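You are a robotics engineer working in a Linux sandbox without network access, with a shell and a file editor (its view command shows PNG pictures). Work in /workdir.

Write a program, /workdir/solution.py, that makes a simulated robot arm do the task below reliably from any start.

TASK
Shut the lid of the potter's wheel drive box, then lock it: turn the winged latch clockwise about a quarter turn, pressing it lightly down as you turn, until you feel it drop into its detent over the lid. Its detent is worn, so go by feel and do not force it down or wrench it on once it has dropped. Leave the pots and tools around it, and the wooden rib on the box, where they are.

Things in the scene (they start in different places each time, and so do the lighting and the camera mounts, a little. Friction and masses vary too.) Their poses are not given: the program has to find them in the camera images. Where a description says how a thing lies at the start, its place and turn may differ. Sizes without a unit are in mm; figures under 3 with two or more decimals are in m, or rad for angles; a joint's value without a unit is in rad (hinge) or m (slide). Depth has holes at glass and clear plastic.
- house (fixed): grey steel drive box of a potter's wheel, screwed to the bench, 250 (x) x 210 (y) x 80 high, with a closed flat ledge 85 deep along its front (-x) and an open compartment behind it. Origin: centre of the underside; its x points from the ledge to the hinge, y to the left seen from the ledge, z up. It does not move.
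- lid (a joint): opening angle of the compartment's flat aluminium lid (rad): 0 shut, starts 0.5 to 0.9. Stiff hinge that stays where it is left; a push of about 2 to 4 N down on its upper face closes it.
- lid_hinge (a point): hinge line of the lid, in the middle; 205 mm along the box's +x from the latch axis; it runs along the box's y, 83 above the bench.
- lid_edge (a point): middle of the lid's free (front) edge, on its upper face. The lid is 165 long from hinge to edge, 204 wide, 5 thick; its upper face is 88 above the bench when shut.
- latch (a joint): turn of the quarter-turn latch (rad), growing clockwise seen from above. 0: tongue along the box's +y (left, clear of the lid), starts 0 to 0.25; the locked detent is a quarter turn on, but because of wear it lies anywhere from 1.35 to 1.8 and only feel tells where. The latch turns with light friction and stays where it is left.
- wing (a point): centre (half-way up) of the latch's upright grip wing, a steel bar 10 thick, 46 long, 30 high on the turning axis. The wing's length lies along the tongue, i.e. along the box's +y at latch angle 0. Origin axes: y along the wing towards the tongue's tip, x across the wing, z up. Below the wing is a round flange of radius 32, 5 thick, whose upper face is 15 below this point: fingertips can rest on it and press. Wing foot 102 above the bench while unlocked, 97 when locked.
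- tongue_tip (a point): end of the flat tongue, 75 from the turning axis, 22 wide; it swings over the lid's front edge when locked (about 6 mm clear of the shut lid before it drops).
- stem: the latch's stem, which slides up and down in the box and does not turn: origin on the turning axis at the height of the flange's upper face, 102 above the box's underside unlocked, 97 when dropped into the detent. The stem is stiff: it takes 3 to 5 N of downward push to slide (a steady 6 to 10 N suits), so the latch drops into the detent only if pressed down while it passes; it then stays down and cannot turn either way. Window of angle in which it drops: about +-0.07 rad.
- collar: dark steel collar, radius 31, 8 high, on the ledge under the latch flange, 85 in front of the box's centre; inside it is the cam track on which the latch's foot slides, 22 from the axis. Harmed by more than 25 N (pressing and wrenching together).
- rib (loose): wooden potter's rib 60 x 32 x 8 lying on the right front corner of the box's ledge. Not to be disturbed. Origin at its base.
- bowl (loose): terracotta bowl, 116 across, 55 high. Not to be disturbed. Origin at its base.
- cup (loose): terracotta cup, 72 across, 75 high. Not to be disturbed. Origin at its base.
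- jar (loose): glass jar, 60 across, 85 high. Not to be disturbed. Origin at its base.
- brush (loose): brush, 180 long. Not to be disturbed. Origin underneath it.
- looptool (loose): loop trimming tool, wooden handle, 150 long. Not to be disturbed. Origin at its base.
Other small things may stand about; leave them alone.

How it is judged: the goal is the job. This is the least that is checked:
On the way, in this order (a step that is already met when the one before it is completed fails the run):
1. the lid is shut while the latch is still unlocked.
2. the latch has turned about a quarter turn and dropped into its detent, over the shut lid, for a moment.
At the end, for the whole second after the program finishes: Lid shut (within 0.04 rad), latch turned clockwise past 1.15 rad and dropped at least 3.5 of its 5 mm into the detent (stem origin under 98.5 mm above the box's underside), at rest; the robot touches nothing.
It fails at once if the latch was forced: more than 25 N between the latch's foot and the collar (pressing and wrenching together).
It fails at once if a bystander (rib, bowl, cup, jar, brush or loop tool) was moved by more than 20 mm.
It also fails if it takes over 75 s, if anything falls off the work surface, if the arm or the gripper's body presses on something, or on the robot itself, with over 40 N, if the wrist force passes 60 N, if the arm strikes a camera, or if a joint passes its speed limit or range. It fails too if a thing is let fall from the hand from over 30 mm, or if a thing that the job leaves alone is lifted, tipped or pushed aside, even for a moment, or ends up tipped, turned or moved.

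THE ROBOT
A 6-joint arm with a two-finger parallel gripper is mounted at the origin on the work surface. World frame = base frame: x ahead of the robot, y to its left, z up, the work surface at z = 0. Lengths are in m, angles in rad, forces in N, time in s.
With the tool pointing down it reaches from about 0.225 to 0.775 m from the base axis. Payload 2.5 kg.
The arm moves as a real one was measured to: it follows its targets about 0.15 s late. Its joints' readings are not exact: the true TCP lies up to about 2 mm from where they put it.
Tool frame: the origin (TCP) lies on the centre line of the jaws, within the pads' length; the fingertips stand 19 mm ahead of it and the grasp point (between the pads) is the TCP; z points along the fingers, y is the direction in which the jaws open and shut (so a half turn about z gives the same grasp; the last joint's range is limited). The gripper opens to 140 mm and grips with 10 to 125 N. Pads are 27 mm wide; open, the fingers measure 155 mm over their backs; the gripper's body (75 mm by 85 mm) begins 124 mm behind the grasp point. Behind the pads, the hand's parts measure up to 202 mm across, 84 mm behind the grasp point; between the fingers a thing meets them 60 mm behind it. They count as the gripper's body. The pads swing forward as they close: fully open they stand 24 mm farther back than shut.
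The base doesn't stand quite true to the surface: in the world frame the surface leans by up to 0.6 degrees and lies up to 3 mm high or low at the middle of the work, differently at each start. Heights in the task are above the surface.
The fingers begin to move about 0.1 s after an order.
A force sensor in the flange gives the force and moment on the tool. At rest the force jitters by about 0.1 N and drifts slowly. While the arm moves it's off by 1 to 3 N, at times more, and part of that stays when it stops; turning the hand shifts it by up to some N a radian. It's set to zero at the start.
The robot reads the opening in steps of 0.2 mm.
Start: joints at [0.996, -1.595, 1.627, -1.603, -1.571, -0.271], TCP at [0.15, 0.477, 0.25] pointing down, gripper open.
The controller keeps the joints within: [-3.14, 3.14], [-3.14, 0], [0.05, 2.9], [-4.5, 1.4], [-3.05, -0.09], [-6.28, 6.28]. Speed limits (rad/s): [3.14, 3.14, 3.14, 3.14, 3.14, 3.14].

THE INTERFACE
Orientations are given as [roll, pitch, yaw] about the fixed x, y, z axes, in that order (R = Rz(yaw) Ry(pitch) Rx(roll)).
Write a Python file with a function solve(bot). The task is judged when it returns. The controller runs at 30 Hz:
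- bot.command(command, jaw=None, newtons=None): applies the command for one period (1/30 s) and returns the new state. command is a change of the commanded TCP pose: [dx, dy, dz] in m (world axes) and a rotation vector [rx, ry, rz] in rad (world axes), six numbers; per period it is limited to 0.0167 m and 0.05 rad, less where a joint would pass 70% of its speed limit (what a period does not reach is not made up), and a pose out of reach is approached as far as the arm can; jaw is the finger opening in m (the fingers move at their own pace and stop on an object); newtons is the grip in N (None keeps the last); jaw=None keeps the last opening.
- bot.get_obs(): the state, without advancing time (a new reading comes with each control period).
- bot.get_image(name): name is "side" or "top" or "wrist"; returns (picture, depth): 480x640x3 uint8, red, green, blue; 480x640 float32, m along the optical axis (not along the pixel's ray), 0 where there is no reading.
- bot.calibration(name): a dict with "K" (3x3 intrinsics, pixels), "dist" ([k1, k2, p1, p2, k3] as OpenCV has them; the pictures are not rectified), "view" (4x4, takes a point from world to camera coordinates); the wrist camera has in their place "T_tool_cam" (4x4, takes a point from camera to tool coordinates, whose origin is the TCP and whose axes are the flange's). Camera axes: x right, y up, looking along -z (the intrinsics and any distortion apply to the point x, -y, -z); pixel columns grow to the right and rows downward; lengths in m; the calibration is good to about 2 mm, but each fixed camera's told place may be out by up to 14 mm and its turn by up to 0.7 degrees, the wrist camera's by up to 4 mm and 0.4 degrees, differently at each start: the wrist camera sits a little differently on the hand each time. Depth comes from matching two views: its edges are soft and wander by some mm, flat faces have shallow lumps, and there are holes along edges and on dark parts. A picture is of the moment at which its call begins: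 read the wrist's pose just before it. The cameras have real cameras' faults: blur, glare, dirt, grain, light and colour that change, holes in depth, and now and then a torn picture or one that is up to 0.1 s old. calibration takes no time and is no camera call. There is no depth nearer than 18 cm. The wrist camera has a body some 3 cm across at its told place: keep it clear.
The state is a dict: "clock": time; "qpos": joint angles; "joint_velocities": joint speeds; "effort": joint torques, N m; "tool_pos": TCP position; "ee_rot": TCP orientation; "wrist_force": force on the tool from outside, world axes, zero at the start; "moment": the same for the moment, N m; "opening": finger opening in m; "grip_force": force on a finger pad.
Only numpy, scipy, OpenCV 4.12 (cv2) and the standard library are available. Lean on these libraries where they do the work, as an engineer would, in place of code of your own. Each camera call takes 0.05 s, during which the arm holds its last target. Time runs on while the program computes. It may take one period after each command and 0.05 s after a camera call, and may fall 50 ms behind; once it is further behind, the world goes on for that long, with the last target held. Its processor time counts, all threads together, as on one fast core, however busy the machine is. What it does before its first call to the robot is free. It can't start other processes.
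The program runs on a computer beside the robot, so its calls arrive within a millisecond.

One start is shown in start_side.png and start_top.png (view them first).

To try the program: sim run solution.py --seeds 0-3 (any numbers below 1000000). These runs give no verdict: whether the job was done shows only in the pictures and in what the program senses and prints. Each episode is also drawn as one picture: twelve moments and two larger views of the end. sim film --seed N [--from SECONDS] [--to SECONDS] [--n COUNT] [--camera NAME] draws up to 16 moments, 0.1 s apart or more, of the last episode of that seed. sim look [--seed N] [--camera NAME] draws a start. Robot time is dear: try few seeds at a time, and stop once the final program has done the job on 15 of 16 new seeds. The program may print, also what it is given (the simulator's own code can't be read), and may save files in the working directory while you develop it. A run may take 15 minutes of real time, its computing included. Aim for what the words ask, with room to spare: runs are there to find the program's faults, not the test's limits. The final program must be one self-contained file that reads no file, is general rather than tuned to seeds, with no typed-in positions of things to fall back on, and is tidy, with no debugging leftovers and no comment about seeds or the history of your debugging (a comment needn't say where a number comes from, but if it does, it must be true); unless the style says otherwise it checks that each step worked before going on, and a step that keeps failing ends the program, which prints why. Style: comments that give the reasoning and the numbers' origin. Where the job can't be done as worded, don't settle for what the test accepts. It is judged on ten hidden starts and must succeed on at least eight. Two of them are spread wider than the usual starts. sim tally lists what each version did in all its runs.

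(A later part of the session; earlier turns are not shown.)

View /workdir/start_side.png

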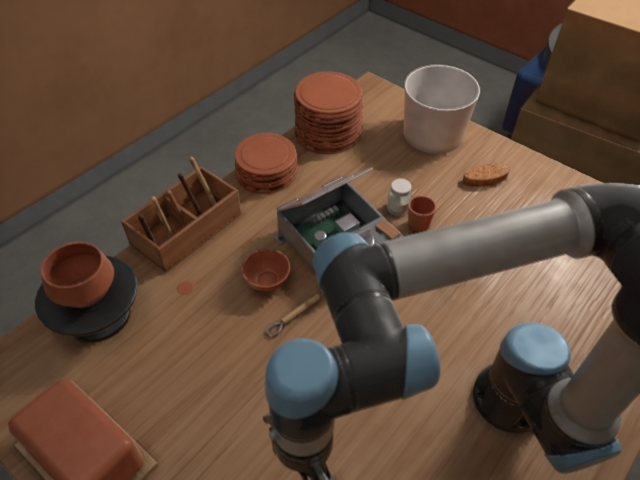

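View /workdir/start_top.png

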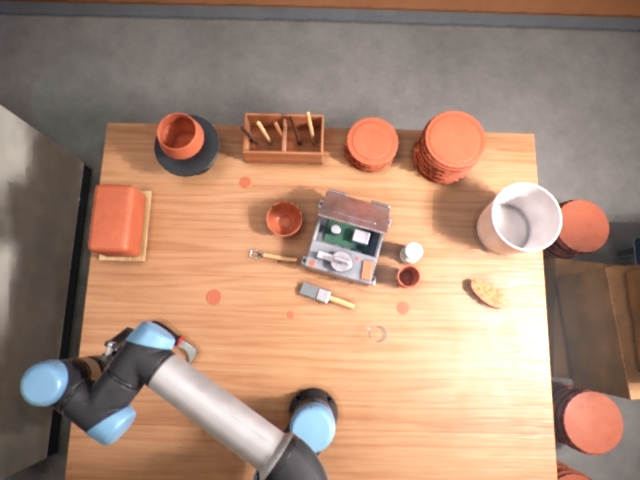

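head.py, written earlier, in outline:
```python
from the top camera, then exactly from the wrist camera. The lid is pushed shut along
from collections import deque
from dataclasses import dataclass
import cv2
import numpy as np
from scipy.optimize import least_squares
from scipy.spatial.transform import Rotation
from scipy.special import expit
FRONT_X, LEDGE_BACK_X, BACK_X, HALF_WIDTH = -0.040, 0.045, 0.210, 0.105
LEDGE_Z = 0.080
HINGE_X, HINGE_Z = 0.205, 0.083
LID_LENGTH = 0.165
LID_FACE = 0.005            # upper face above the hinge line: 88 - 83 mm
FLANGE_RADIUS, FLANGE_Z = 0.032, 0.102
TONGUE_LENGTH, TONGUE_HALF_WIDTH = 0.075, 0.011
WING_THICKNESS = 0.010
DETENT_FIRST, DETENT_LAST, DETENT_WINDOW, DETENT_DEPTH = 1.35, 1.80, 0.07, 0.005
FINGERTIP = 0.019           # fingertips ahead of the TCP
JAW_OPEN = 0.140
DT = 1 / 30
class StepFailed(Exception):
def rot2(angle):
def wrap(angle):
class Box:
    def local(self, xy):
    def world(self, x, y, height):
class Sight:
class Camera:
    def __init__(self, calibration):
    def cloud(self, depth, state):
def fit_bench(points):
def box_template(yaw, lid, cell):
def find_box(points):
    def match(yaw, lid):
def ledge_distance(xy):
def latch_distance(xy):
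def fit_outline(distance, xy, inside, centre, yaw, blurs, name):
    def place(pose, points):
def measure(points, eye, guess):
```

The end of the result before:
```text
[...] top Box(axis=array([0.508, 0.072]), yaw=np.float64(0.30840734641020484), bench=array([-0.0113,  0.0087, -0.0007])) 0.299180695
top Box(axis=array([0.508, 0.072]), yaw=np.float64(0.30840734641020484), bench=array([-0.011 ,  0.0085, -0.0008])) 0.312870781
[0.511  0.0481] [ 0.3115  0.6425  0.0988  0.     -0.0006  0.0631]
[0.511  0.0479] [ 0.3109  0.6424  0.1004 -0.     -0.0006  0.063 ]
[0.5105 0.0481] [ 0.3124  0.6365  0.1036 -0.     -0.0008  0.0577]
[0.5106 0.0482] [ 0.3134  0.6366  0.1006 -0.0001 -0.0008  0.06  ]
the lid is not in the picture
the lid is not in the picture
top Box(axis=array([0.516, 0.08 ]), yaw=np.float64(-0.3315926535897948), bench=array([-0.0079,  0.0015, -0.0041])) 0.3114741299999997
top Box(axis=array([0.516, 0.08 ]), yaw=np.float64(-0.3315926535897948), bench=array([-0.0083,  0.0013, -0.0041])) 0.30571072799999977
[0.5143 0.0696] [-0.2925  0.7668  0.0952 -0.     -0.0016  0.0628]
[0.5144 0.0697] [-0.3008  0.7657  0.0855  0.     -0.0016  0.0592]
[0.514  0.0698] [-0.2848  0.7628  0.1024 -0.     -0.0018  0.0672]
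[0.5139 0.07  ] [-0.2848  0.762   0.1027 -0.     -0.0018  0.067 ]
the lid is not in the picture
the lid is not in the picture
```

```bash
cd /workdir; cat > exp_tail.py <<'E'

LOG=[]
class Arm:
    def __init__(self, bot):
        self.bot=bot; self.state=bot.get_obs()
        self.pos=self.state["tool_pos"].copy(); self.yaw=self.state["ee_rot"][2]
        self.zero=np.zeros(4); self.hist=deque(maxlen=12); self.tag=0
    def step(self, move=(0,0,0), turn=0., jaw=None, newtons=None):
        self.state=s=self.bot.command([*move,0,0,turn],jaw,newtons)
        self.pos=self.pos+move; self.yaw+=turn
        self.hist.append(np.append(s["wrist_force"],s["moment"][2]))
        LOG.append([s['clock'],self.tag,*s['tool_pos'],s['ee_rot'][2],*self.pos,self.yaw,*(self.hist[-1]-self.zero),s['opening'],s['grip_force']])
    def wait(self,t,**k):
        for _ in range(round(t/DT)): self.step(**k)
    def load(self,n=3): return np.mean(list(self.hist)[-n:],axis=0)-self.zero
    def tare(self):
        self.wait(.6); self.zero=np.mean(list(self.hist)[-8:],axis=0)
    def move(self,pos,yaw=None,speed=.25,jaw=None):
        yaw=self.yaw if yaw is None else yaw
        p0,y0=self.pos,self.yaw
        n=int(1.6*max(np.linalg.norm(pos-p0)/speed,abs(yaw-y0)/1.2,.25)/DT)
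        for s in (1-np.cos(np.linspace(0,np.pi,n+1)[1:]))/2:
            self.step(p0+s*(pos-p0)-self.pos,y0+s*(yaw-y0)-self.yaw,jaw)
def solve(bot):
    import pickle,time
    try: run(bot)
    finally: pickle.dump(np.array(LOG),open('data/log_%d.pkl'%(time.time()*1000),'wb'))
def run(bot):
    np.set_printoptions(precision=4,suppress=True)
    top,wrist=Camera(bot.calibration('top')),Camera(bot.calibration('wrist'))
    arm=Arm(bot)
    box=find_box(top.cloud(bot.get_image('top')[1],None)[0])
    def look(box):
        arm.wait(.5); st=bot.get_obs(); s=measure(*wrist.cloud(bot.get_image('wrist')[1],st),box)
        print(round(st['clock'],1),s.box.axis,np.array([s.box.yaw,s.lid,s.latch,s.drop,s.box.world(0,0,0)[2]])); return s
    arm.move(box.world(0,0,.28),box.yaw+np.pi/2)
    s=look(box); box=s.box
    def tip(a,r=.13): return box.world(HINGE_X-r*np.cos(a)+LID_FACE*np.sin(a)-.007,0,HINGE_Z+r*np.sin(a)+LID_FACE*np.cos(a)+FINGERTIP)
    arm.wait(.8,jaw=0,newtons=40)
    arm.move(tip(s.lid+.15)); arm.tare(); arm.tag=1
    a=s.lid+.15
    while a>-.06 and arm.load()[2]<9:
        a-=(.3 if a>.08 else .03)*DT; arm.step(tip(a)-arm.pos)
    print('lid end',a,arm.load()); arm.wait(.3); print(arm.load()); arm.tag=2
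    arm.move(arm.pos+[0,0,.08])
    g=box.yaw-s.latch+np.pi/2
    arm.move(box.world(0,0,.19),g-np.pi/2,jaw=JAW_OPEN)
    s1=look(box); arm.move(arm.pos,g); s2=look(box)
    Q=rot2(-np.pi/2)
    axis=np.linalg.solve(np.eye(2)-Q,s1.box.axis-Q@s2.box.axis); print('axis',axis)
    box=Box(axis,s2.box.yaw,s2.box.bench); g=box.yaw-s2.latch+np.pi/2
    arm.wait(1,jaw=.025)
    arm.move(box.world(0,0,FLANGE_Z+FINGERTIP+.007),g,speed=.08); arm.tare(); arm.tag=3
    for i in range(200):
        arm.step((0,0,-.003*DT))
        if arm.load()[2]>2: break
    arm.wait(.4); print('touch',arm.pos-box.world(0,0,FLANGE_Z+FINGERTIP),arm.load())
    arm.move(arm.pos+[0,0,.001]); arm.tag=4
    arm.wait(1,jaw=0,newtons=10); print('grip',arm.state['opening'],arm.state['grip_force'],arm.load()); arm.tag=5
    def press(turn=0): arm.step((0,0,np.clip(.0002*(arm.load()[2]-8),-.002,.002)*DT),turn)
    for i in range(75):press()
    arm.tag=6
    ang=lambda: box.yaw+np.pi/2-arm.yaw
    while ang()<1.2: press(-.4*DT)
    arm.tag=7; z0=arm.pos[2]
    while ang()<1.9 and abs(arm.load()[3])<.25 and arm.pos[2]>z0-.001: press(-.08*DT)
    arm.tag=8; print('stop',ang(),arm.load())
    for i in range(240):press()
    arm.tag=9
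    arm.wait(.6,jaw=.03); arm.move(box.world(0,0,.19)); arm.wait(1,jaw=JAW_OPEN); look(box)
E
cat head.py exp_tail.py > exp.py; sim run exp.py --seeds 1-2
cat > plot.py <<'E'
import sys,glob,pickle,numpy as np,cv2
def plot(L,t0):
    L=L[np.argmax(L[:,1]>=t0):]
    ch=[('Fz',[L[:,12]]),('Fx Fy',[L[:,10],L[:,11]]),('Mz',[L[:,13]]),('z mm (clip)',[np.minimum(L[:,i]-L[:,4].min(),.012)*1e3 for i in(4,8)]),('yaw',[L[:,5],L[:,9]]),('open',[np.minimum(L[:,14],.016)*1e3]),('grip',[L[:,15]])]
    W,H=950,150;out=[]
    t=L[:,0];X=40+(t-t[0])/(t[-1]-t[0])*(W-50)
    for n,ys in ch:
        im=np.full((H,W,3),255,np.uint8);lo,hi=min(y.min() for y in ys),max(y.max() for y in ys)+1e-9
        for v in np.linspace(lo,hi,5):
            y=int(H-10-(v-lo)/(hi-lo)*(H-20));cv2.line(im,(40,y),(W,y),(225,)*3);cv2.putText(im,'%.2f'%v,(0,y+3),0,.35,(0,0,0))
        for i in np.flatnonzero(np.diff(L[:,1])):cv2.line(im,(int(X[i]),0),(int(X[i]),H),(150,220,150));cv2.putText(im,'%d@%.1f'%(L[i+1,1],t[i]),(int(X[i]),H-2),0,.3,(0,100,0))
        for y,c in zip(ys,[(200,0,0),(0,0,220)]):cv2.polylines(im,[np.c_[X,H-10-(y-lo)/(hi-lo)*(H-20)].astype(np.int32)],False,c,1,cv2.LINE_AA)
        cv2.putText(im,n,(45,12),0,.45,(0,0,0));out.append(im)
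    return np.vstack(out)
fs=sorted(glob.glob('data/log_*'))[-int(sys.argv[1]):]
cv2.imwrite('m.png',np.hstack([plot(pickle.load(open(f,'rb')),int(sys.argv[2])) for f in fs]))
E
python3 plot.py 2 1
```

View /workdir/m.png

```text
seed 1: ran (42.34 s, 0.33 s of it while the program computed)
  peaks (forces smoothed over 0.04 s; joint_speed as a share of its limit): {'wrist_N': 17.5, 'joint_speed': 0.37}
  printed:
    4.3 [0.512  0.0483] [ 0.3324  0.6515  0.1249  0.0001 -0.    ]
    lid end -0.012526645563495933 [-1.7744  0.6077  9.3161 -0.0297]
    [-4.2637  0.594  15.1513 -0.0167]
    15.3 [0.511  0.0531] [ 0.3107  0.0077  0.1065  0.     -0.0003]
    17.9 [0.5115 0.0487] [ 0.3069  0.0077  0.1012  0.0001 -0.0004]
    axis [0.5134 0.0512]
    touch [ 0.      0.     -0.0007] [-1.1793  0.6605  3.559  -0.0134]
    grip 0.014586 12.936649024486542 [-2.5968 -0.1718  1.1463 -0.0052]
    stop 1.2078724498460174 [-19.4991  -8.4833   8.9331   0.3996]
    41.0 [0.5102 0.0518] [ 0.3128  0.008   1.0084  0.0011 -0.0004]
seed 2: ran (42.1 s, 0.35 s of it while the program computed)
  peaks (forces smoothed over 0.04 s; joint_speed as a share of its limit): {'wrist_N': 16.99, 'joint_speed': 0.37}
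  printed:
    4.8 [ 0.4792 -0.0182] [-0.3015  0.7597  0.184  -0.0001 -0.003 ]
    lid end 0.0036925958211589576 [-2.2859  0.3267  9.9909  0.0257]
    [-5.1009  0.9618 16.2431  0.0453]
    16.0 [ 0.4751 -0.0147] [-0.2901  0.0085  0.1843 -0.0001 -0.0028]
    18.6 [ 0.4779 -0.0183] [-0.2941  0.008   0.1828 -0.     -0.0028]
    axis [ 0.4783 -0.0151]
    touch [0.     0.     0.0013] [-1.5917 -0.3159  3.7896 -0.0095]
    grip 0.014586 13.052223132108338 [-3.7588  0.934   2.0343 -0.0044]
    stop 1.2095043482457233 [-14.7342   1.3005   8.5054   0.3314]
    40.8 [ 0.4751 -0.0162] [-0.2915  0.0087  1.0261  0.001  -0.0028]
seed 1 drawn, picture: /workdir/pics/film_7_1.png
seed 2 drawn, picture: /workdir/pics/film_7_2.png
2 run
```

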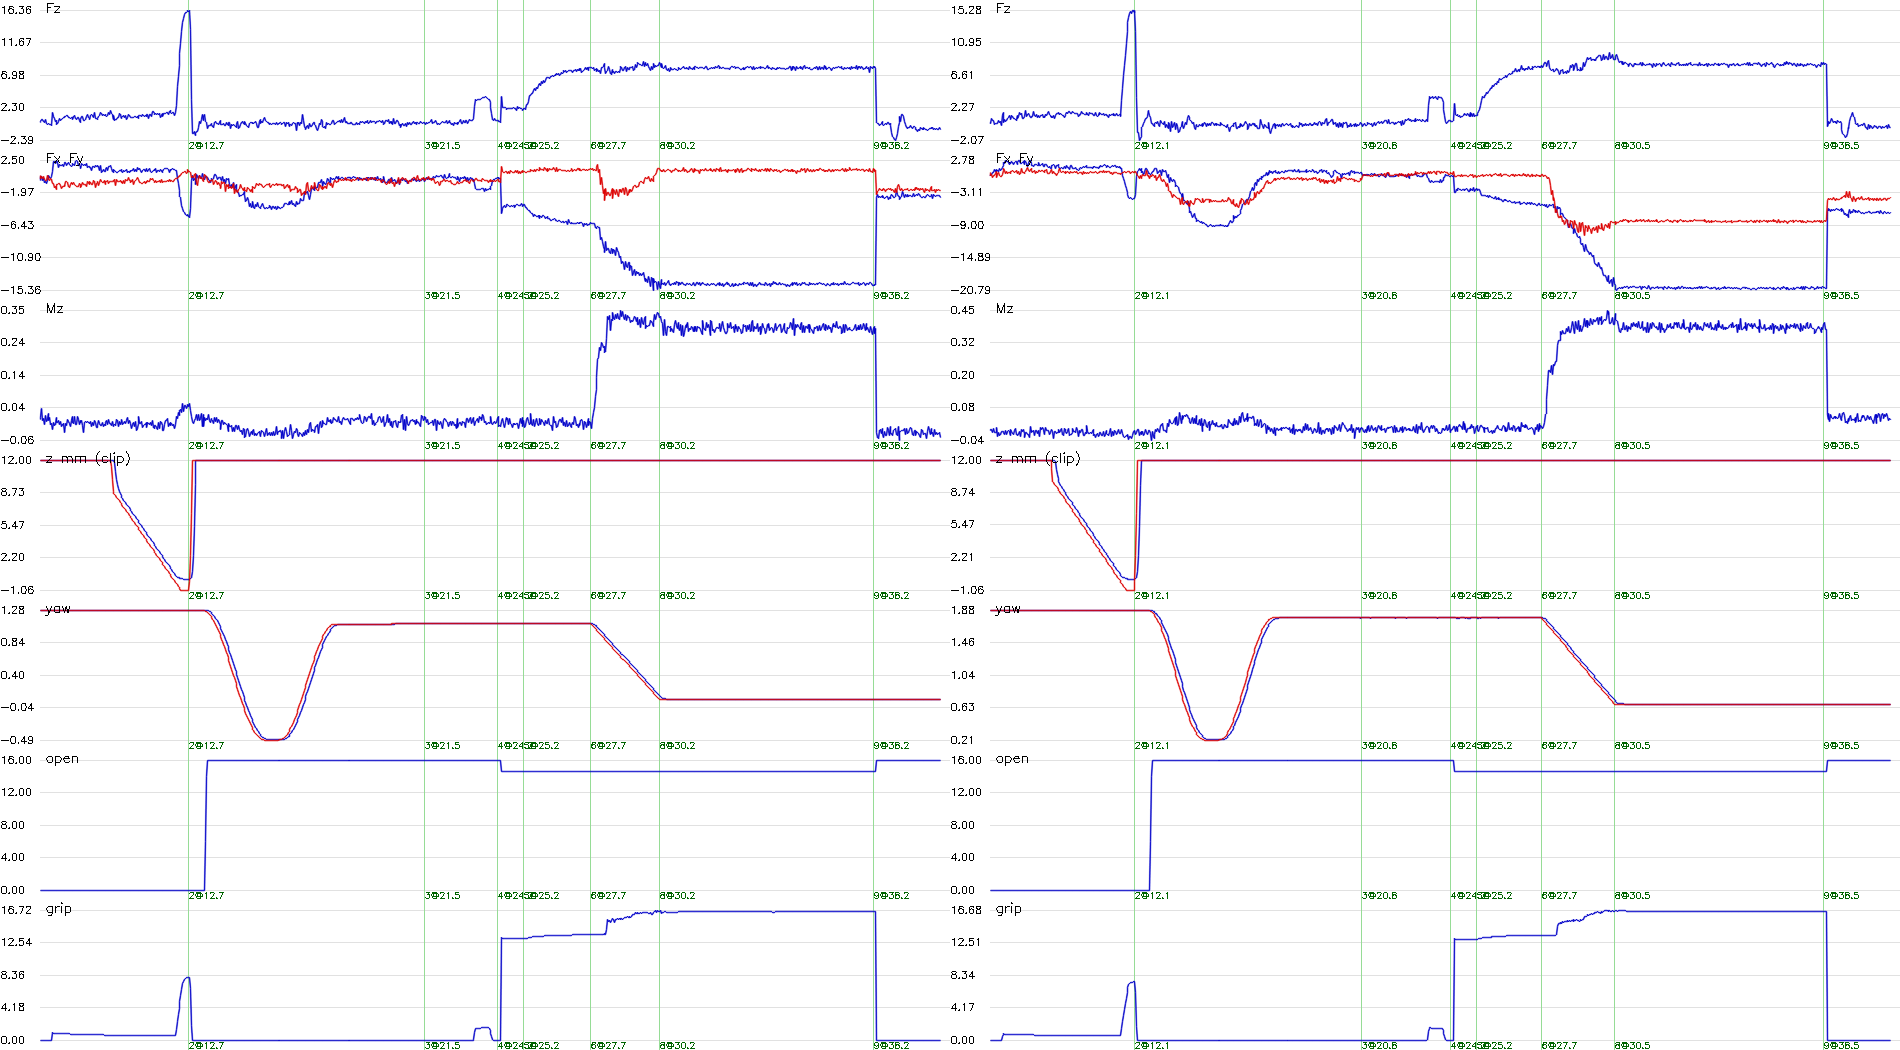

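```bash
cd /workdir; cat > t2.py <<'E'
from head import *
import pickle,glob
np.set_printoptions(precision=0,suppress=True,linewidth=200)
A=[];crops=[]
for f in sorted(glob.glob('data/q_*')):
    d=pickle.load(open(f,'rb'));top=Camera(d['top_cal']);w=Camera(d['wrist_cal'])
    b=find_box(top.cloud(d['top'][0][1],None)[0])
    o,ims=d['shots'][1]
    for im,z in ims:
        P,e=w.cloud(z,o);s=measure(P,e,b)
        L=Box(s.box.axis,s.box.yaw-s.latch,s.box.bench).local(P[:,:2]);h=P[:,2]-s.box.world(0,0,FLANGE_Z)[2]
        A.append(np.c_[L,h]*1e3)
A=np.vstack(A)
for y in range(-14,15,2):
    print(y,np.array([np.median(A[(abs(A[:,0]-x)<.7)&(abs(A[:,1]-y)<1),2]) for x in range(-14,3)]))
d=pickle.load(open(sorted(glob.glob('data/q_*'))[0],'rb'))
cv2.imwrite('m.png',cv2.resize(d['shots'][1][1][0][0][130:250,340:460,::-1],None,fx=6,fy=6,interpolation=cv2.INTER_CUBIC))
E
python3 t2.py 2>/dev/null
```

View /workdir/m.png

```text
-14 [-0. -0.  0.  0.  0. -0.  0.  0. -0.  6. 19. 29. 30. 30. 30. 30. 30.]
-12 [-0.  0. -0. -0. -0.  0.  0. -0. -0.  8. 17. 29. 30. 30. 30. 30. 30.]
-10 [ 0.  0. -0. -0. -0.  0. -0.  0.  0. 11. 18. 29. 30. 30. 30. 30. 30.]
-8 [-0.  0.  0. -0.  0.  0. -0. -0.  0. 13. 20. 30. 30. 30. 30. 30. 30.]
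-6 [ 0.  0.  0.  0.  0. -0.  0.  0.  1. 12. 22. 29. 30. 30. 30. 30. 30.]
-4 [ 0.  0.  0. -0. -0. -0. -0.  1.  3. 14. 24. 30. 30. 30. 30. 30. 30.]
-2 [ 0.  0. -0. -0.  0.  0.  1.  3.  6. 15. 24. 29. 30. 29. 30. 30. 30.]
0 [-0. -0. -0. -0. -0.  0.  1.  5.  7. 15. 23. 29. 30. 30. 30. 30. 30.]
2 [-0. -0. -0. -0.  0.  0.  1.  4.  6. 14. 23. 30. 30. 30. 30. 30. 30.]
4 [ 0. -0. -0. -0.  0.  0.  0.  1.  4. 13. 22. 30. 30. 30. 30. 30. 30.]
6 [-0. -0. -0. -0. -0.  0.  0. -0.  1.  9. 21. 30. 30. 30. 30. 30. 30.]
8 [-0. -0. -0.  0.  0.  0.  0.  0.  0. 12. 18. 30. 30. 30. 30. 30. 30.]
10 [ 0. -0. -0. -0. -0. -0. -0. -0. -0. 12. 17. 29. 30. 30. 30. 30. 30.]
12 [-0. -0. -0. -0.  0.  0. -0. -0.  0. 10. 16. 29. 30. 30. 30. 30. 30.]
14 [-0. -0. -0.  0. -0. -0. -0. -0. -0. 12. 19. 30. 30. 30. 30. 30. 30.]
```

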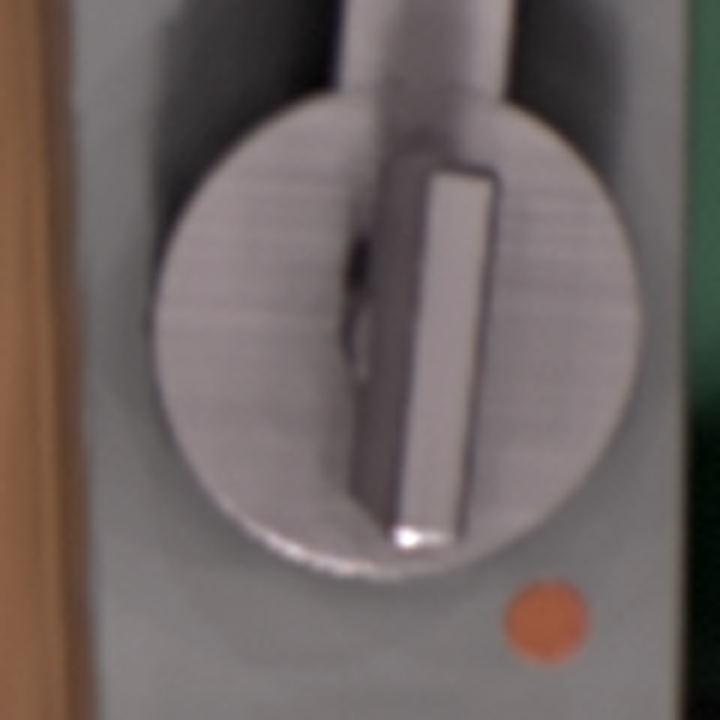

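```bash
cd /workdir; python3 - <<'E'
s=open('exp_tail.py').read()
s=s.replace("arm.move(arm.pos+[0,0,.001]); arm.tag=4","arm.move(arm.pos+[0,0,.011]); arm.tare(); arm.tag=4")
s=s.replace("newtons=10","newtons=35").replace(".0002*(arm",".0003*(arm")
s=s.replace("abs(arm.load()[3])<.25","abs(arm.load()[3])<.3").replace("range(240)","range(180)")
s=s.replace("pickle.dump(np.array(LOG)","pickle.dump(np.array(LOG)")
open('exp_tail.py','w').write(s)
E
cat head.py exp_tail.py > exp.py; sim run exp.py --seeds 1-2; python3 plot.py 2 3
```

View /workdir/m.png

```text
seed 1: ran (45.71 s, 0.33 s of it while the program computed)
  peaks (forces smoothed over 0.04 s; joint_speed as a share of its limit): {'wrist_N': 15.91, 'joint_speed': 0.37}
  printed:
    4.3 [0.512  0.0483] [ 0.3324  0.6515  0.1249  0.0001 -0.    ]
    lid end -0.012526645563495933 [-1.7744  0.6077  9.3161 -0.0297]
    [-4.2637  0.594  15.1513 -0.0167]
    15.3 [0.511  0.0531] [ 0.3107  0.0077  0.1065  0.     -0.0003]
    17.9 [0.5115 0.0487] [ 0.3069  0.0077  0.1012  0.0001 -0.0004]
    axis [0.5134 0.0512]
    touch [ 0.      0.     -0.0007] [-1.1793  0.6605  3.559  -0.0134]
    grip 0.008041 38.168951869010925 [-1.5207 -0.3654  1.5336 -0.0373]
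    stop 1.5918724498460186 [-16.2275  -2.8153   4.4345   0.0671]
    44.4 [0.5104 0.0528] [ 0.3126  0.0091  1.6169  0.0047 -0.0004]
seed 2: ran (42.07 s, 0.35 s of it while the program computed)
  peaks (forces smoothed over 0.04 s; joint_speed as a share of its limit): {'wrist_N': 16.99, 'joint_speed': 0.37}
  printed:
    4.8 [ 0.4792 -0.0182] [-0.3015  0.7597  0.184  -0.0001 -0.003 ]
    lid end 0.0036925958211589576 [-2.2859  0.3267  9.9909  0.0257]
    [-5.1009  0.9618 16.2431  0.0453]
    16.0 [ 0.4751 -0.0147] [-0.2901  0.0085  0.1843 -0.0001 -0.0028]
    18.6 [ 0.4779 -0.0183] [-0.2941  0.008   0.1828 -0.     -0.0028]
    axis [ 0.4783 -0.0151]
    touch [0.     0.     0.0013] [-1.5917 -0.3159  3.7896 -0.0095]
    grip 0.008228 38.08732509613037 [-3.5239  1.4552  2.4416  0.0296]
    stop 1.3188376815790566 [-8.2963  2.0862  3.8688  0.0156]
    40.7 [ 0.4749 -0.0163] [-0.2918  0.0093  1.3522  0.0037 -0.0029]
seed 1 drawn, picture: /workdir/pics/film_9_1.png
seed 2 drawn, picture: /workdir/pics/film_9_2.png
2 run
```

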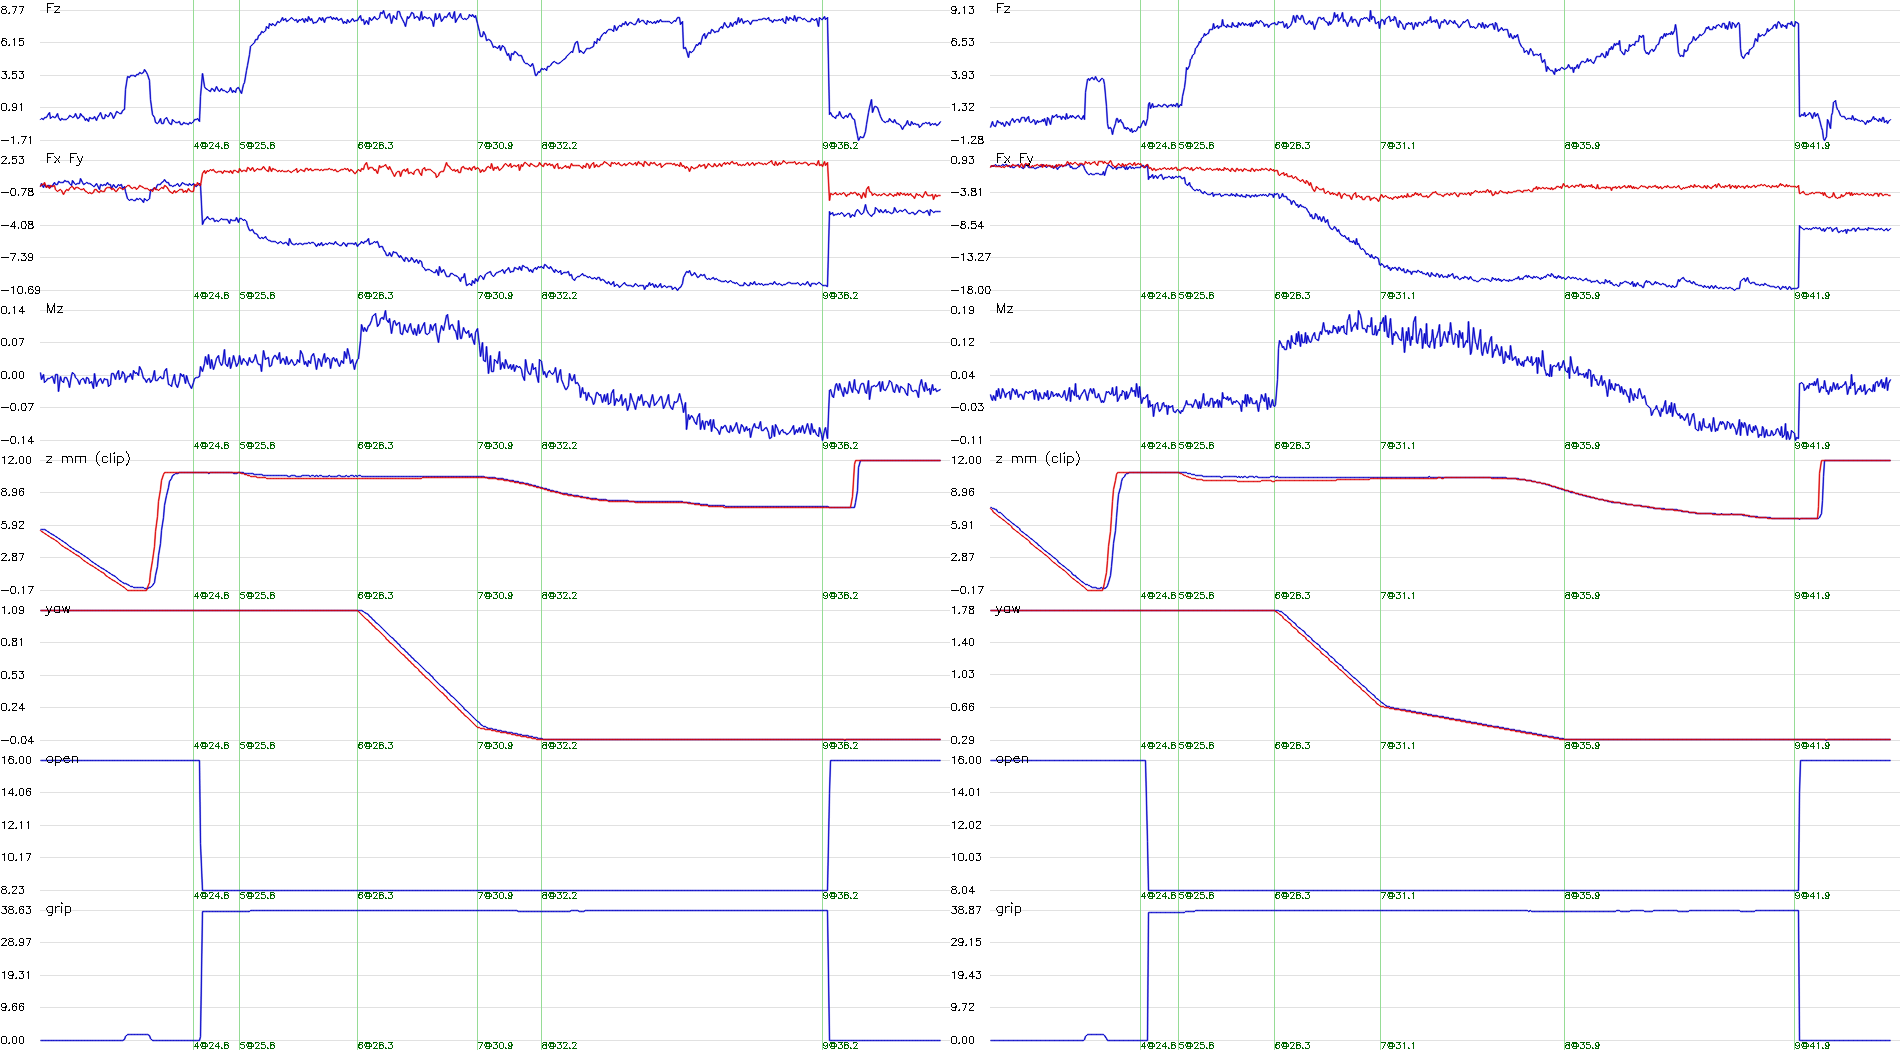

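```bash
cd /workdir; cat > tail.py <<'E'


# ---------------------------------------------------------------- moving and feeling

class Arm:
    """The arm with its tool pointing down: a commanded place and yaw, and the wrist load."""

    def __init__(self, bot):
        self.bot = bot
        self.wrist = Camera(bot.calibration("wrist"))
        self.state = bot.get_obs()
        self.pos, self.yaw = self.state["tool_pos"].copy(), self.state["ee_rot"][2]
        self.readings = deque(maxlen=8)
        self.zero = np.zeros(4)
        self.swing = np.zeros((2, 4))   # the part of the reading that goes with cos, sin of yaw

    def step(self, shift=(0, 0, 0), turn=0.0, jaw=None, newtons=None):
        self.state = self.bot.command([*shift, 0, 0, turn], jaw, newtons)
        self.pos, self.yaw = self.pos + shift, self.yaw + turn
        yaw = self.state["ee_rot"][2]
        reading = np.append(self.state["wrist_force"], self.state["moment"][2])
        self.readings.append(reading - (np.cos(yaw), np.sin(yaw)) @ self.swing)

    def wait(self, seconds, jaw=None, newtons=None):
        for _ in range(round(seconds / DT)):
            self.step(jaw=jaw, newtons=newtons)

    def load(self):
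        """Force x, y, z and moment about z on the tool, averaged over 0.1 s."""
        return np.mean(list(self.readings)[-3:], axis=0) - self.zero

    def tare(self):
        self.wait(0.6)
        self.zero = np.mean(self.readings, axis=0)

    def glide(self, pos, yaw=None, speed=0.25, jaw=None):
        """Straight move with a half-sine speed profile; yields after each period.

        Peaks of 0.25 m/s and 1.2 rad/s stay inside the controller's limits per period.
        """
        pos0, yaw0 = self.pos, self.yaw
        turn = 0.0 if yaw is None else wrap(yaw - yaw0)
        seconds = np.pi / 2 * max(np.linalg.norm(pos - pos0) / speed, abs(turn) / 1.2, 0.25)
        for share in (1 - np.cos(np.linspace(0, np.pi, round(seconds / DT) + 1)[1:])) / 2:
            self.step(pos0 + share * (pos - pos0) - self.pos, yaw0 + share * turn - self.yaw, jaw)
            yield

    def move(self, pos, yaw=None, speed=0.25, jaw=None):
        for _ in self.glide(pos, yaw, speed, jaw):
            pass

    def lower(self, pos, speed, what):
        """Go down through what should be free air; back off if it is not."""
        self.tare()
        start = self.pos
        for _ in self.glide(pos, speed=speed):
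            if self.load()[2] > 8:      # well above the 1 to 3 N that motion alone causes
                self.move(start)
                raise StepFailed(f"the fingers met something on the way down to {what}")

    def turn_freely(self, yaw):
        """Turn in the air, learning how the force sensor's zero shifts with the yaw."""
        self.swing = np.zeros((2, 4))
        rows = np.array([(self.state["ee_rot"][2], *self.readings[-1])
                         for _ in self.glide(self.pos, yaw)])
        design = np.column_stack([np.cos(rows[:, 0]), np.sin(rows[:, 0]), np.ones(len(rows))])
        self.swing = np.linalg.lstsq(design, rows[:, 1:], rcond=None)[0][:2]

    def look(self, guess):
        """Median of three wrist pictures, taken at rest; bad pictures are passed over."""
        self.wait(0.5)          # the arm's lag (0.15 s) and a picture's age (0.1 s), doubled
        if np.linalg.norm(self.state["tool_pos"] - self.pos) > 0.004:
            raise StepFailed("the arm did not reach its viewpoint")
        rows = []
        for _ in range(8):
            state = self.bot.get_obs()
            try:
                sight = measure(*self.wrist.cloud(self.bot.get_image("wrist")[1], state), guess)
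            except StepFailed as failure:
                reason = failure
                continue
            guess = sight.box
            rows.append([*guess.axis, *guess.bench, guess.yaw, sight.lid, sight.latch, sight.drop])
            if len(rows) == 3:
                row = np.median(rows, axis=0)
                return Sight(Box(row[:2], row[5], row[2:5]), *row[6:])
        raise StepFailed(f"the wrist pictures are no use: {reason}")


# ---------------------------------------------------------------- the job

SURVEY_Z = 0.28         # TCP height; the shut fingertips clear the lid's edge (215 mm at most)
CLOSE_VIEW_Z = 0.19     # TCP height; 40 mm over the wing's top (132 mm) even with shut fingers
LID_SHUT = 0.025        # 0.04 is allowed; a shut lid was measured to read just under 0.01
# The stem's head does not turn, and was measured to stand 6 mm above the flange, wider than
# the wing. The fingertips stay clear above it, so the pads alone turn and press the wing.
GRIP_Z = FLANGE_Z + 0.014 + FINGERTIP
GRIP_FORCE = 35.0       # carries the press by friction with no creep seen in trials
JAW_CLEAR = 0.035       # 12 mm on each side of the wing
# In trials the foot began to sink over the detent's edge about 0.2 rad before its middle.
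SEARCH_FROM = DETENT_FIRST - 0.30
SEARCH_TO = DETENT_LAST + DETENT_WINDOW
# The press takes up about 1 mm of play (measured), so some 4 mm are left for the drop.
SINKING, SUNK = 0.001, 0.0036
SEATED = 0.0042         # seen drop that counts as locked; 3.5 of the 5 mm are asked for
# 0.35 N m is 16 N at the foot's 22 mm: 19 N together with the press, against the 25 allowed.
TORQUE_LIMIT = 0.35


def hand_yaw(box, latch):
    """Tool yaw that puts the jaws across the wing when the latch is at the given turn."""
    return box.yaw + np.pi / 2 - latch


def locate_box(arm):
    top = Camera(arm.bot.calibration("top"))
    for _ in range(3):
        try:
            box = find_box(top.cloud(arm.bot.get_image("top")[1], arm.state)[0])
            break
        except StepFailed as failure:
            reason = failure
    else:
        raise reason
    arm.move(np.append(arm.pos[:2], SURVEY_Z))
    arm.move(box.world(0, 0, SURVEY_Z), hand_yaw(box, 0))
    return arm.look(box)


def push_lid(arm, box, opening):
    """Push the lid down along its own arc, so that nothing slides, until it stops."""
    def tcp(angle):
        # 35 mm in from the free edge, which then stays clear of the fingers. The slope is
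        # touched by the back of the farther finger, half the shut fingers' 15 mm off centre.
        radius, sin, cos = LID_LENGTH - 0.035, np.sin(angle), np.cos(angle)
        return box.world(HINGE_X - radius * cos + LID_FACE * sin - 0.0075, 0,
                         HINGE_Z + radius * sin + LID_FACE * cos + FINGERTIP)

    angle = opening + 0.15      # 20 mm clear of the lid
    arm.wait(0.3, jaw=0.0, newtons=GRIP_FORCE)
    arm.move(np.append(tcp(angle)[:2], arm.pos[2]))
    arm.lower(tcp(angle), 0.15, "the lid")
    # The camera's height may be out by 6 mm (0.05 rad here), so the end is felt for slowly.
    # The hinge takes 4 N at most; 7 N there means the lid is down.
    while angle > -0.07:
        creeping = angle < 0.07
        if arm.load()[2] > (7 if creeping else 15):
            break
        angle -= (0.03 if creeping else 0.35) * DT
        arm.step(tcp(angle) - arm.pos)
    arm.move(np.append(arm.pos[:2], box.world(0, 0, SURVEY_Z)[2]))
    arm.move(box.world(0, 0, SURVEY_Z), jaw=JAW_OPEN)


def shut_lid(arm, sight):
    if sight.latch > 0.6:       # beyond this the tongue's corner is in the lid's way
        raise StepFailed("the latch is turned into the lid's way")
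    for _ in range(2):
        push_lid(arm, sight.box, sight.lid)
        sight = arm.look(sight.box)
        if sight.lid < LID_SHUT:
            print(f"lid shut (seen at {sight.lid:.3f} rad)")
            return sight
    raise StepFailed(f"the lid stays {sight.lid:.2f} rad open")


def centre_on_latch(arm, sight):
    """The latch's axis, free of the wrist camera's mounting error.

    That error (up to 4 mm and 0.4 degrees) turns with the hand and the latch does not, so two
    views from one place at different yaws tell them apart. The turn between the views is the
    one the latch will need, which also shows how the force sensor's zero will shift.
    """
    box, sweep = sight.box, DETENT_LAST - sight.latch
    arm.move(box.world(0, 0, CLOSE_VIEW_Z), hand_yaw(box, DETENT_LAST))
    turned = arm.look(box)
    arm.turn_freely(hand_yaw(box, sight.latch))
    sight = arm.look(box)
    spin = rot2(-sweep)
    axis = np.linalg.solve(np.eye(2) - spin, turned.box.axis - spin @ sight.box.axis)
    if np.linalg.norm(axis - sight.box.axis) > 0.012:
        raise StepFailed("the two views of the latch disagree")
    return Box(axis, sight.box.yaw, sight.box.bench), sight


def grip_wing(arm, box, latch):
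    arm.move(box.world(0, 0, CLOSE_VIEW_Z), hand_yaw(box, latch), jaw=JAW_CLEAR)
    arm.lower(box.world(0, 0, GRIP_Z), 0.06, "the wing")
    arm.tare()
    arm.wait(0.7, jaw=0.0, newtons=GRIP_FORCE)
    if abs(arm.state["opening"] - WING_THICKNESS) > 0.004 or arm.state["grip_force"] < 15:
        raise StepFailed(f"the jaws stopped at {arm.state['opening'] * 1000:.1f} mm, "
                         "not on the wing")


def press(arm, force, rate=0.0):
    """One period of pressing down with the given force while turning clockwise at the rate.

    The held latch is some 10 N/mm stiff (measured); with the arm's 0.15 s lag, 0.3 mm/s per N
    is about as fast as the press can be corrected without overshoot. Sideways the hand yields
    more slowly, and not to the first 1.5 N, which may be the sensor's own error.
    """
    load = arm.load()
    side = load[:2] - np.clip(load[:2], -1.5, 1.5)
    velocity = np.append(0.00015 * side, 0.0003 * (load[2] - force))
    arm.step(np.clip(velocity, -0.003, 0.003) * DT, -rate * DT)


def seek_detent(arm, box, force):
    """Turn under the press until the latch sinks; returns the TCP height it rode at, or None."""
    def latch():
        return wrap(hand_yaw(box, 0) - arm.yaw)

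    def height():
        return arm.state["tool_pos"][2]

    # Short of the detent the turn can be brisk. After a miss it first goes back, unpressed.
    while latch() > SEARCH_FROM:
        if arm.load()[3] < -TORQUE_LIMIT:
            return None
        press(arm, 0.0, -0.4)
    for _ in range(round(1.5 / DT)):
        press(arm, force)
    while latch() < SEARCH_FROM:
        if arm.load()[3] > TORQUE_LIMIT:
            return None
        press(arm, force, 0.35)
    # At 0.09 rad/s the latch takes 1.5 s to cross the window, ten times the arm's lag.
    riding = height()
    while latch() < SEARCH_TO and arm.load()[3] < TORQUE_LIMIT - 0.05:
        press(arm, force, 0.09)
        if riding - height() > SINKING:
            return riding
    return None


def seat(arm, force, riding):
    """Let the latch settle to the bottom of the detent under the same light press.

    Sliding off the edge, the foot draws the latch on by itself. The hand only follows that
    pull, with a lead of 0.04 N m (2 N at the foot), and once the latch is down it turns no more.
    """
    heights = deque(maxlen=round(0.6 / DT))
    for _ in range(round(7 / DT)):
        heights.append(arm.state["tool_pos"][2])
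        down = riding - heights[-1] > SUNK
        load = arm.load()
        lead = 0.0 if down else 0.04
        press(arm, force, np.clip(0.6 * (lead - load[3]), -0.06, 0.0 if down else 0.06))
        if down and np.ptp(heights) < 0.0001 and load[2] > force - 1:
            return


def lock_latch(arm, box, sight):
    # 6 to 10 N suits the stem; a second try leans to the top of that range.
    for force in (8.0, 9.5):
        try:
            grip_wing(arm, box, sight.latch)
            if sight.drop > 2 * SINKING:    # already part of the way into the detent
                riding = arm.state["tool_pos"][2] + sight.drop - SINKING
            else:
                riding = seek_detent(arm, box, force)
            if riding is not None:
                seat(arm, force, riding)
        except StepFailed as failure:
            print(failure)
        arm.wait(0.5, jaw=JAW_CLEAR)
        arm.move(box.world(0, 0, CLOSE_VIEW_Z), speed=0.12)
        arm.wait(0.5, jaw=JAW_OPEN)
        sight = arm.look(box)
        seen = (f"latch at {sight.latch:.2f} rad and {sight.drop * 1000:.1f} mm down, "
                f"lid at {sight.lid:.3f} rad")
        if sight.lid > LID_SHUT:
            break
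        if sight.drop > SEATED and sight.latch > DETENT_FIRST - 2 * DETENT_WINDOW:
            print(f"locked: {seen}")
            return
        print(f"not locked yet: {seen}")
        if arm.state["clock"] > 50:         # another try may take 25 of the 75 s
            break
    raise StepFailed(f"the box would not lock: {seen}")


def solve(bot):
    arm = Arm(bot)
    try:
        sight = shut_lid(arm, locate_box(arm))
        lock_latch(arm, *centre_on_latch(arm, sight))
    except StepFailed as failure:
        print(f"stopped: {failure}")
E
cat > dev.py <<'E'

LOG=[];TAG=[0]
_step=Arm.step
def _s(self,*a,**k):
    _step(self,*a,**k);s=self.state
    LOG.append([s['clock'],TAG[0],*s['tool_pos'],s['ee_rot'][2],*self.pos,self.yaw,*(self.readings[-1]-self.zero),s['opening'],s['grip_force']])
Arm.step=_s
def _tag(n,i):
    f=globals()[n]
    def g(*a,**k):
        TAG[0]=i;n0=len(LOG);r=f(*a,**k);TAG[0]=i+1
        L=np.array(LOG[n0:]);print('  ',n,'t %.1f'%L[-1,0],'min',L[:,10:14].min(0).round(2),'max',L[:,10:14].max(0).round(2),'d',((L[-1,2:5]-L[0,2:5])*1e3).round(1),'dyaw %.3f'%(L[-1,5]-L[0,5]));return r
    globals()[n]=g
for n,i in(('push_lid',1),('grip_wing',3),('seek_detent',5),('seat',7)):_tag(n,i)
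_look=Arm.look
def _l(self,g):
    s=_look(self,g);print('   look',s.box.axis.round(4),np.array([s.box.yaw,s.lid,s.latch,s.drop*1e3]).round(3));return s
Arm.look=_l
_solve=solve
def solve(bot):
    import pickle,time
    _solve(bot);pickle.dump(np.array(LOG),open('data/log_%d.pkl'%(time.time()*1000),'wb'))
E
cat head.py tail.py > solution.py; cat solution.py dev.py > exp.py; sim run exp.py --seeds 1-4; sed -i 's/np.minimum(L\[:,i\]-L\[:,4\].min(),.012)/np.minimum(L[:,i]-L[:,4].min(),.007)/' plot.py; python3 plot.py 2 3
```

View /workdir/m.png

```text
seed 1: ran (41.62 s, 0.58 s of it while the program computed)
  peaks (forces smoothed over 0.04 s; joint_speed as a share of its limit): {'wrist_N': 10.49, 'joint_speed': 0.38}
  printed:
       look [0.5119 0.0483] [0.322 0.645 0.112 0.099]
       push_lid t 13.3 min [-2.51 -0.81 -1.61 -0.06] max [3.340e+00 4.880e+00 1.107e+01 1.000e-02] d [ 19.8 -18.6   6. ] dyaw 0.000
       look [0.5118 0.0483] [0.318 0.007 0.112 0.037]
    lid shut (seen at 0.007 rad)
       look [0.5113 0.0534] [ 0.314  0.008  0.11  -0.02 ]
       look [0.5114 0.0488] [0.312 0.007 0.106 0.082]
       grip_wing t 23.7 min [-7.   -0.41 -0.8  -0.1 ] max [0.47 2.18 1.46 0.02] d [  1.5   2.9 -55.2] dyaw 0.001
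       seek_detent t 33.7 min [-3.93 -1.68  0.92 -0.06] max [0.36 1.07 8.57 0.15] d [-0.9  0.1 -1.9] dyaw -1.455
       seat t 37.8 min [-1.99  0.25  3.3  -0.06] max [0.69 1.15 8.6  0.05] d [-0.   0.  -3.6] dyaw -0.059
       look [0.5104 0.0529] [0.316 0.009 1.623 5.619]
    locked: latch at 1.62 rad and 5.6 mm down, lid at 0.009 rad
seed 2: ran (38.23 s, 0.69 s of it while the program computed)
  peaks (forces smoothed over 0.04 s; joint_speed as a share of its limit): {'wrist_N': 9.82, 'joint_speed': 0.38}
  printed:
       look [ 0.4798 -0.0185] [-0.298  0.759  0.174 -0.105]
       push_lid t 13.8 min [-2.12 -1.34 -1.51 -0.04] max [ 3.54  1.06 10.67  0.02] d [ -4.2  -7.5 -12.5] dyaw 0.000
       look [ 0.4794 -0.0186] [-0.295  0.007  0.177 -0.073]
    lid shut (seen at 0.007 rad)
       look [ 0.4749 -0.0145] [-0.29   0.008  0.187 -0.056]
       look [ 0.478  -0.0184] [-0.296  0.008  0.178 -0.038]
       grip_wing t 24.1 min [-3.22 -0.74 -0.94 -0.04] max [0.7  1.11 2.93 0.04] d [ -1.3   3.7 -55. ] dyaw -0.002
       seek_detent t 31.0 min [-4.19  0.01  1.44 -0.  ] max [0.27 1.92 8.51 0.13] d [-0.5  0.  -1.8] dyaw -1.118
       seat t 34.4 min [-2.18  0.92  2.86 -0.04] max [0.63 1.93 8.86 0.04] d [ 0.   0.  -3.6] dyaw -0.064
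       look [ 0.4748 -0.016 ] [-0.292  0.009  1.365  5.52 ]
    locked: latch at 1.37 rad and 5.5 mm down, lid at 0.009 rad
seed 3: ran (40.55 s, 0.65 s of it while the program computed)
  peaks (forces smoothed over 0.04 s; joint_speed as a share of its limit): {'wrist_N': 11.53, 'joint_speed': 0.38}
  printed:
       look [ 0.5037 -0.0084] [0.044 0.555 0.1   0.021]
       push_lid t 13.7 min [-3.22 -0.93 -2.   -0.03] max [ 2.88  1.22 11.24  0.03] d [ 4.4  8.2 -6.7] dyaw 0.000
       look [ 0.5037 -0.0083] [0.056 0.008 0.108 0.04 ]
    lid shut (seen at 0.008 rad)
       look [ 0.5032 -0.0074] [ 0.055  0.009  0.11  -0.097]
       look [ 0.5036 -0.008 ] [0.053 0.008 0.105 0.003]
       grip_wing t 24.1 min [-4.56 -2.75 -0.66 -0.04] max [0.53 0.57 3.42 0.02] d [ -0.4   0.8 -55.1] dyaw 0.000
       seek_detent t 32.6 min [-5.09 -0.78  1.88 -0.04] max [0.05 1.62 8.66 0.16] d [-0.8  0.2 -1.6] dyaw -1.328
       seat t 36.7 min [-1.82  0.74  3.53 -0.04] max [0.71 2.   8.63 0.05] d [ 0.   0.  -3.6] dyaw -0.049
       look [ 0.5028 -0.0075] [0.054 0.01  1.49  5.564]
    locked: latch at 1.49 rad and 5.6 mm down, lid at 0.010 rad
seed 4: ran (40.54 s, 0.64 s of it while the program computed)
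  peaks (forces smoothed over 0.04 s; joint_speed as a share of its limit): {'wrist_N': 10.9, 'joint_speed': 0.38}
  printed:
       look [0.5146 0.0702] [-0.286  0.768  0.102 -0.023]
       push_lid t 12.8 min [-3.23 -1.   -2.19 -0.03] max [ 3.17  1.38 11.41  0.05] d [ 14.8 -14.4   7.2] dyaw 0.000
       look [0.5146 0.0702] [-0.299  0.008  0.092 -0.023]
    lid shut (seen at 0.008 rad)
       look [0.5142 0.0699] [-0.295  0.009  0.096 -0.034]
       look [0.5144 0.0705] [-0.292  0.007  0.1   -0.019]
       grip_wing t 23.2 min [-2.5  -0.48 -0.58 -0.09] max [3.9  3.16 1.9  0.02] d [ -0.8   0.1 -55.2] dyaw 0.000
       seek_detent t 33.1 min [-4.18 -0.37  1.34 -0.01] max [0.82 2.29 8.55 0.14] d [-0.6  0.2 -1.9] dyaw -1.454
       seat t 36.7 min [-1.74  1.1   3.05 -0.08] max [1.22 2.13 8.49 0.03] d [ 0.   0.  -3.6] dyaw -0.063
       look [0.5141 0.07  ] [-0.293  0.01   1.618  5.619]
    locked: latch at 1.62 rad and 5.6 mm down, lid at 0.010 rad
seed 1 drawn, picture: /workdir/pics/film_13_1.png
seed 2 drawn, picture: /workdir/pics/film_13_2.png
seed 3 drawn, picture: /workdir/pics/film_13_3.png
seed 4 drawn, picture: /workdir/pics/film_13_4.png
4 run
```

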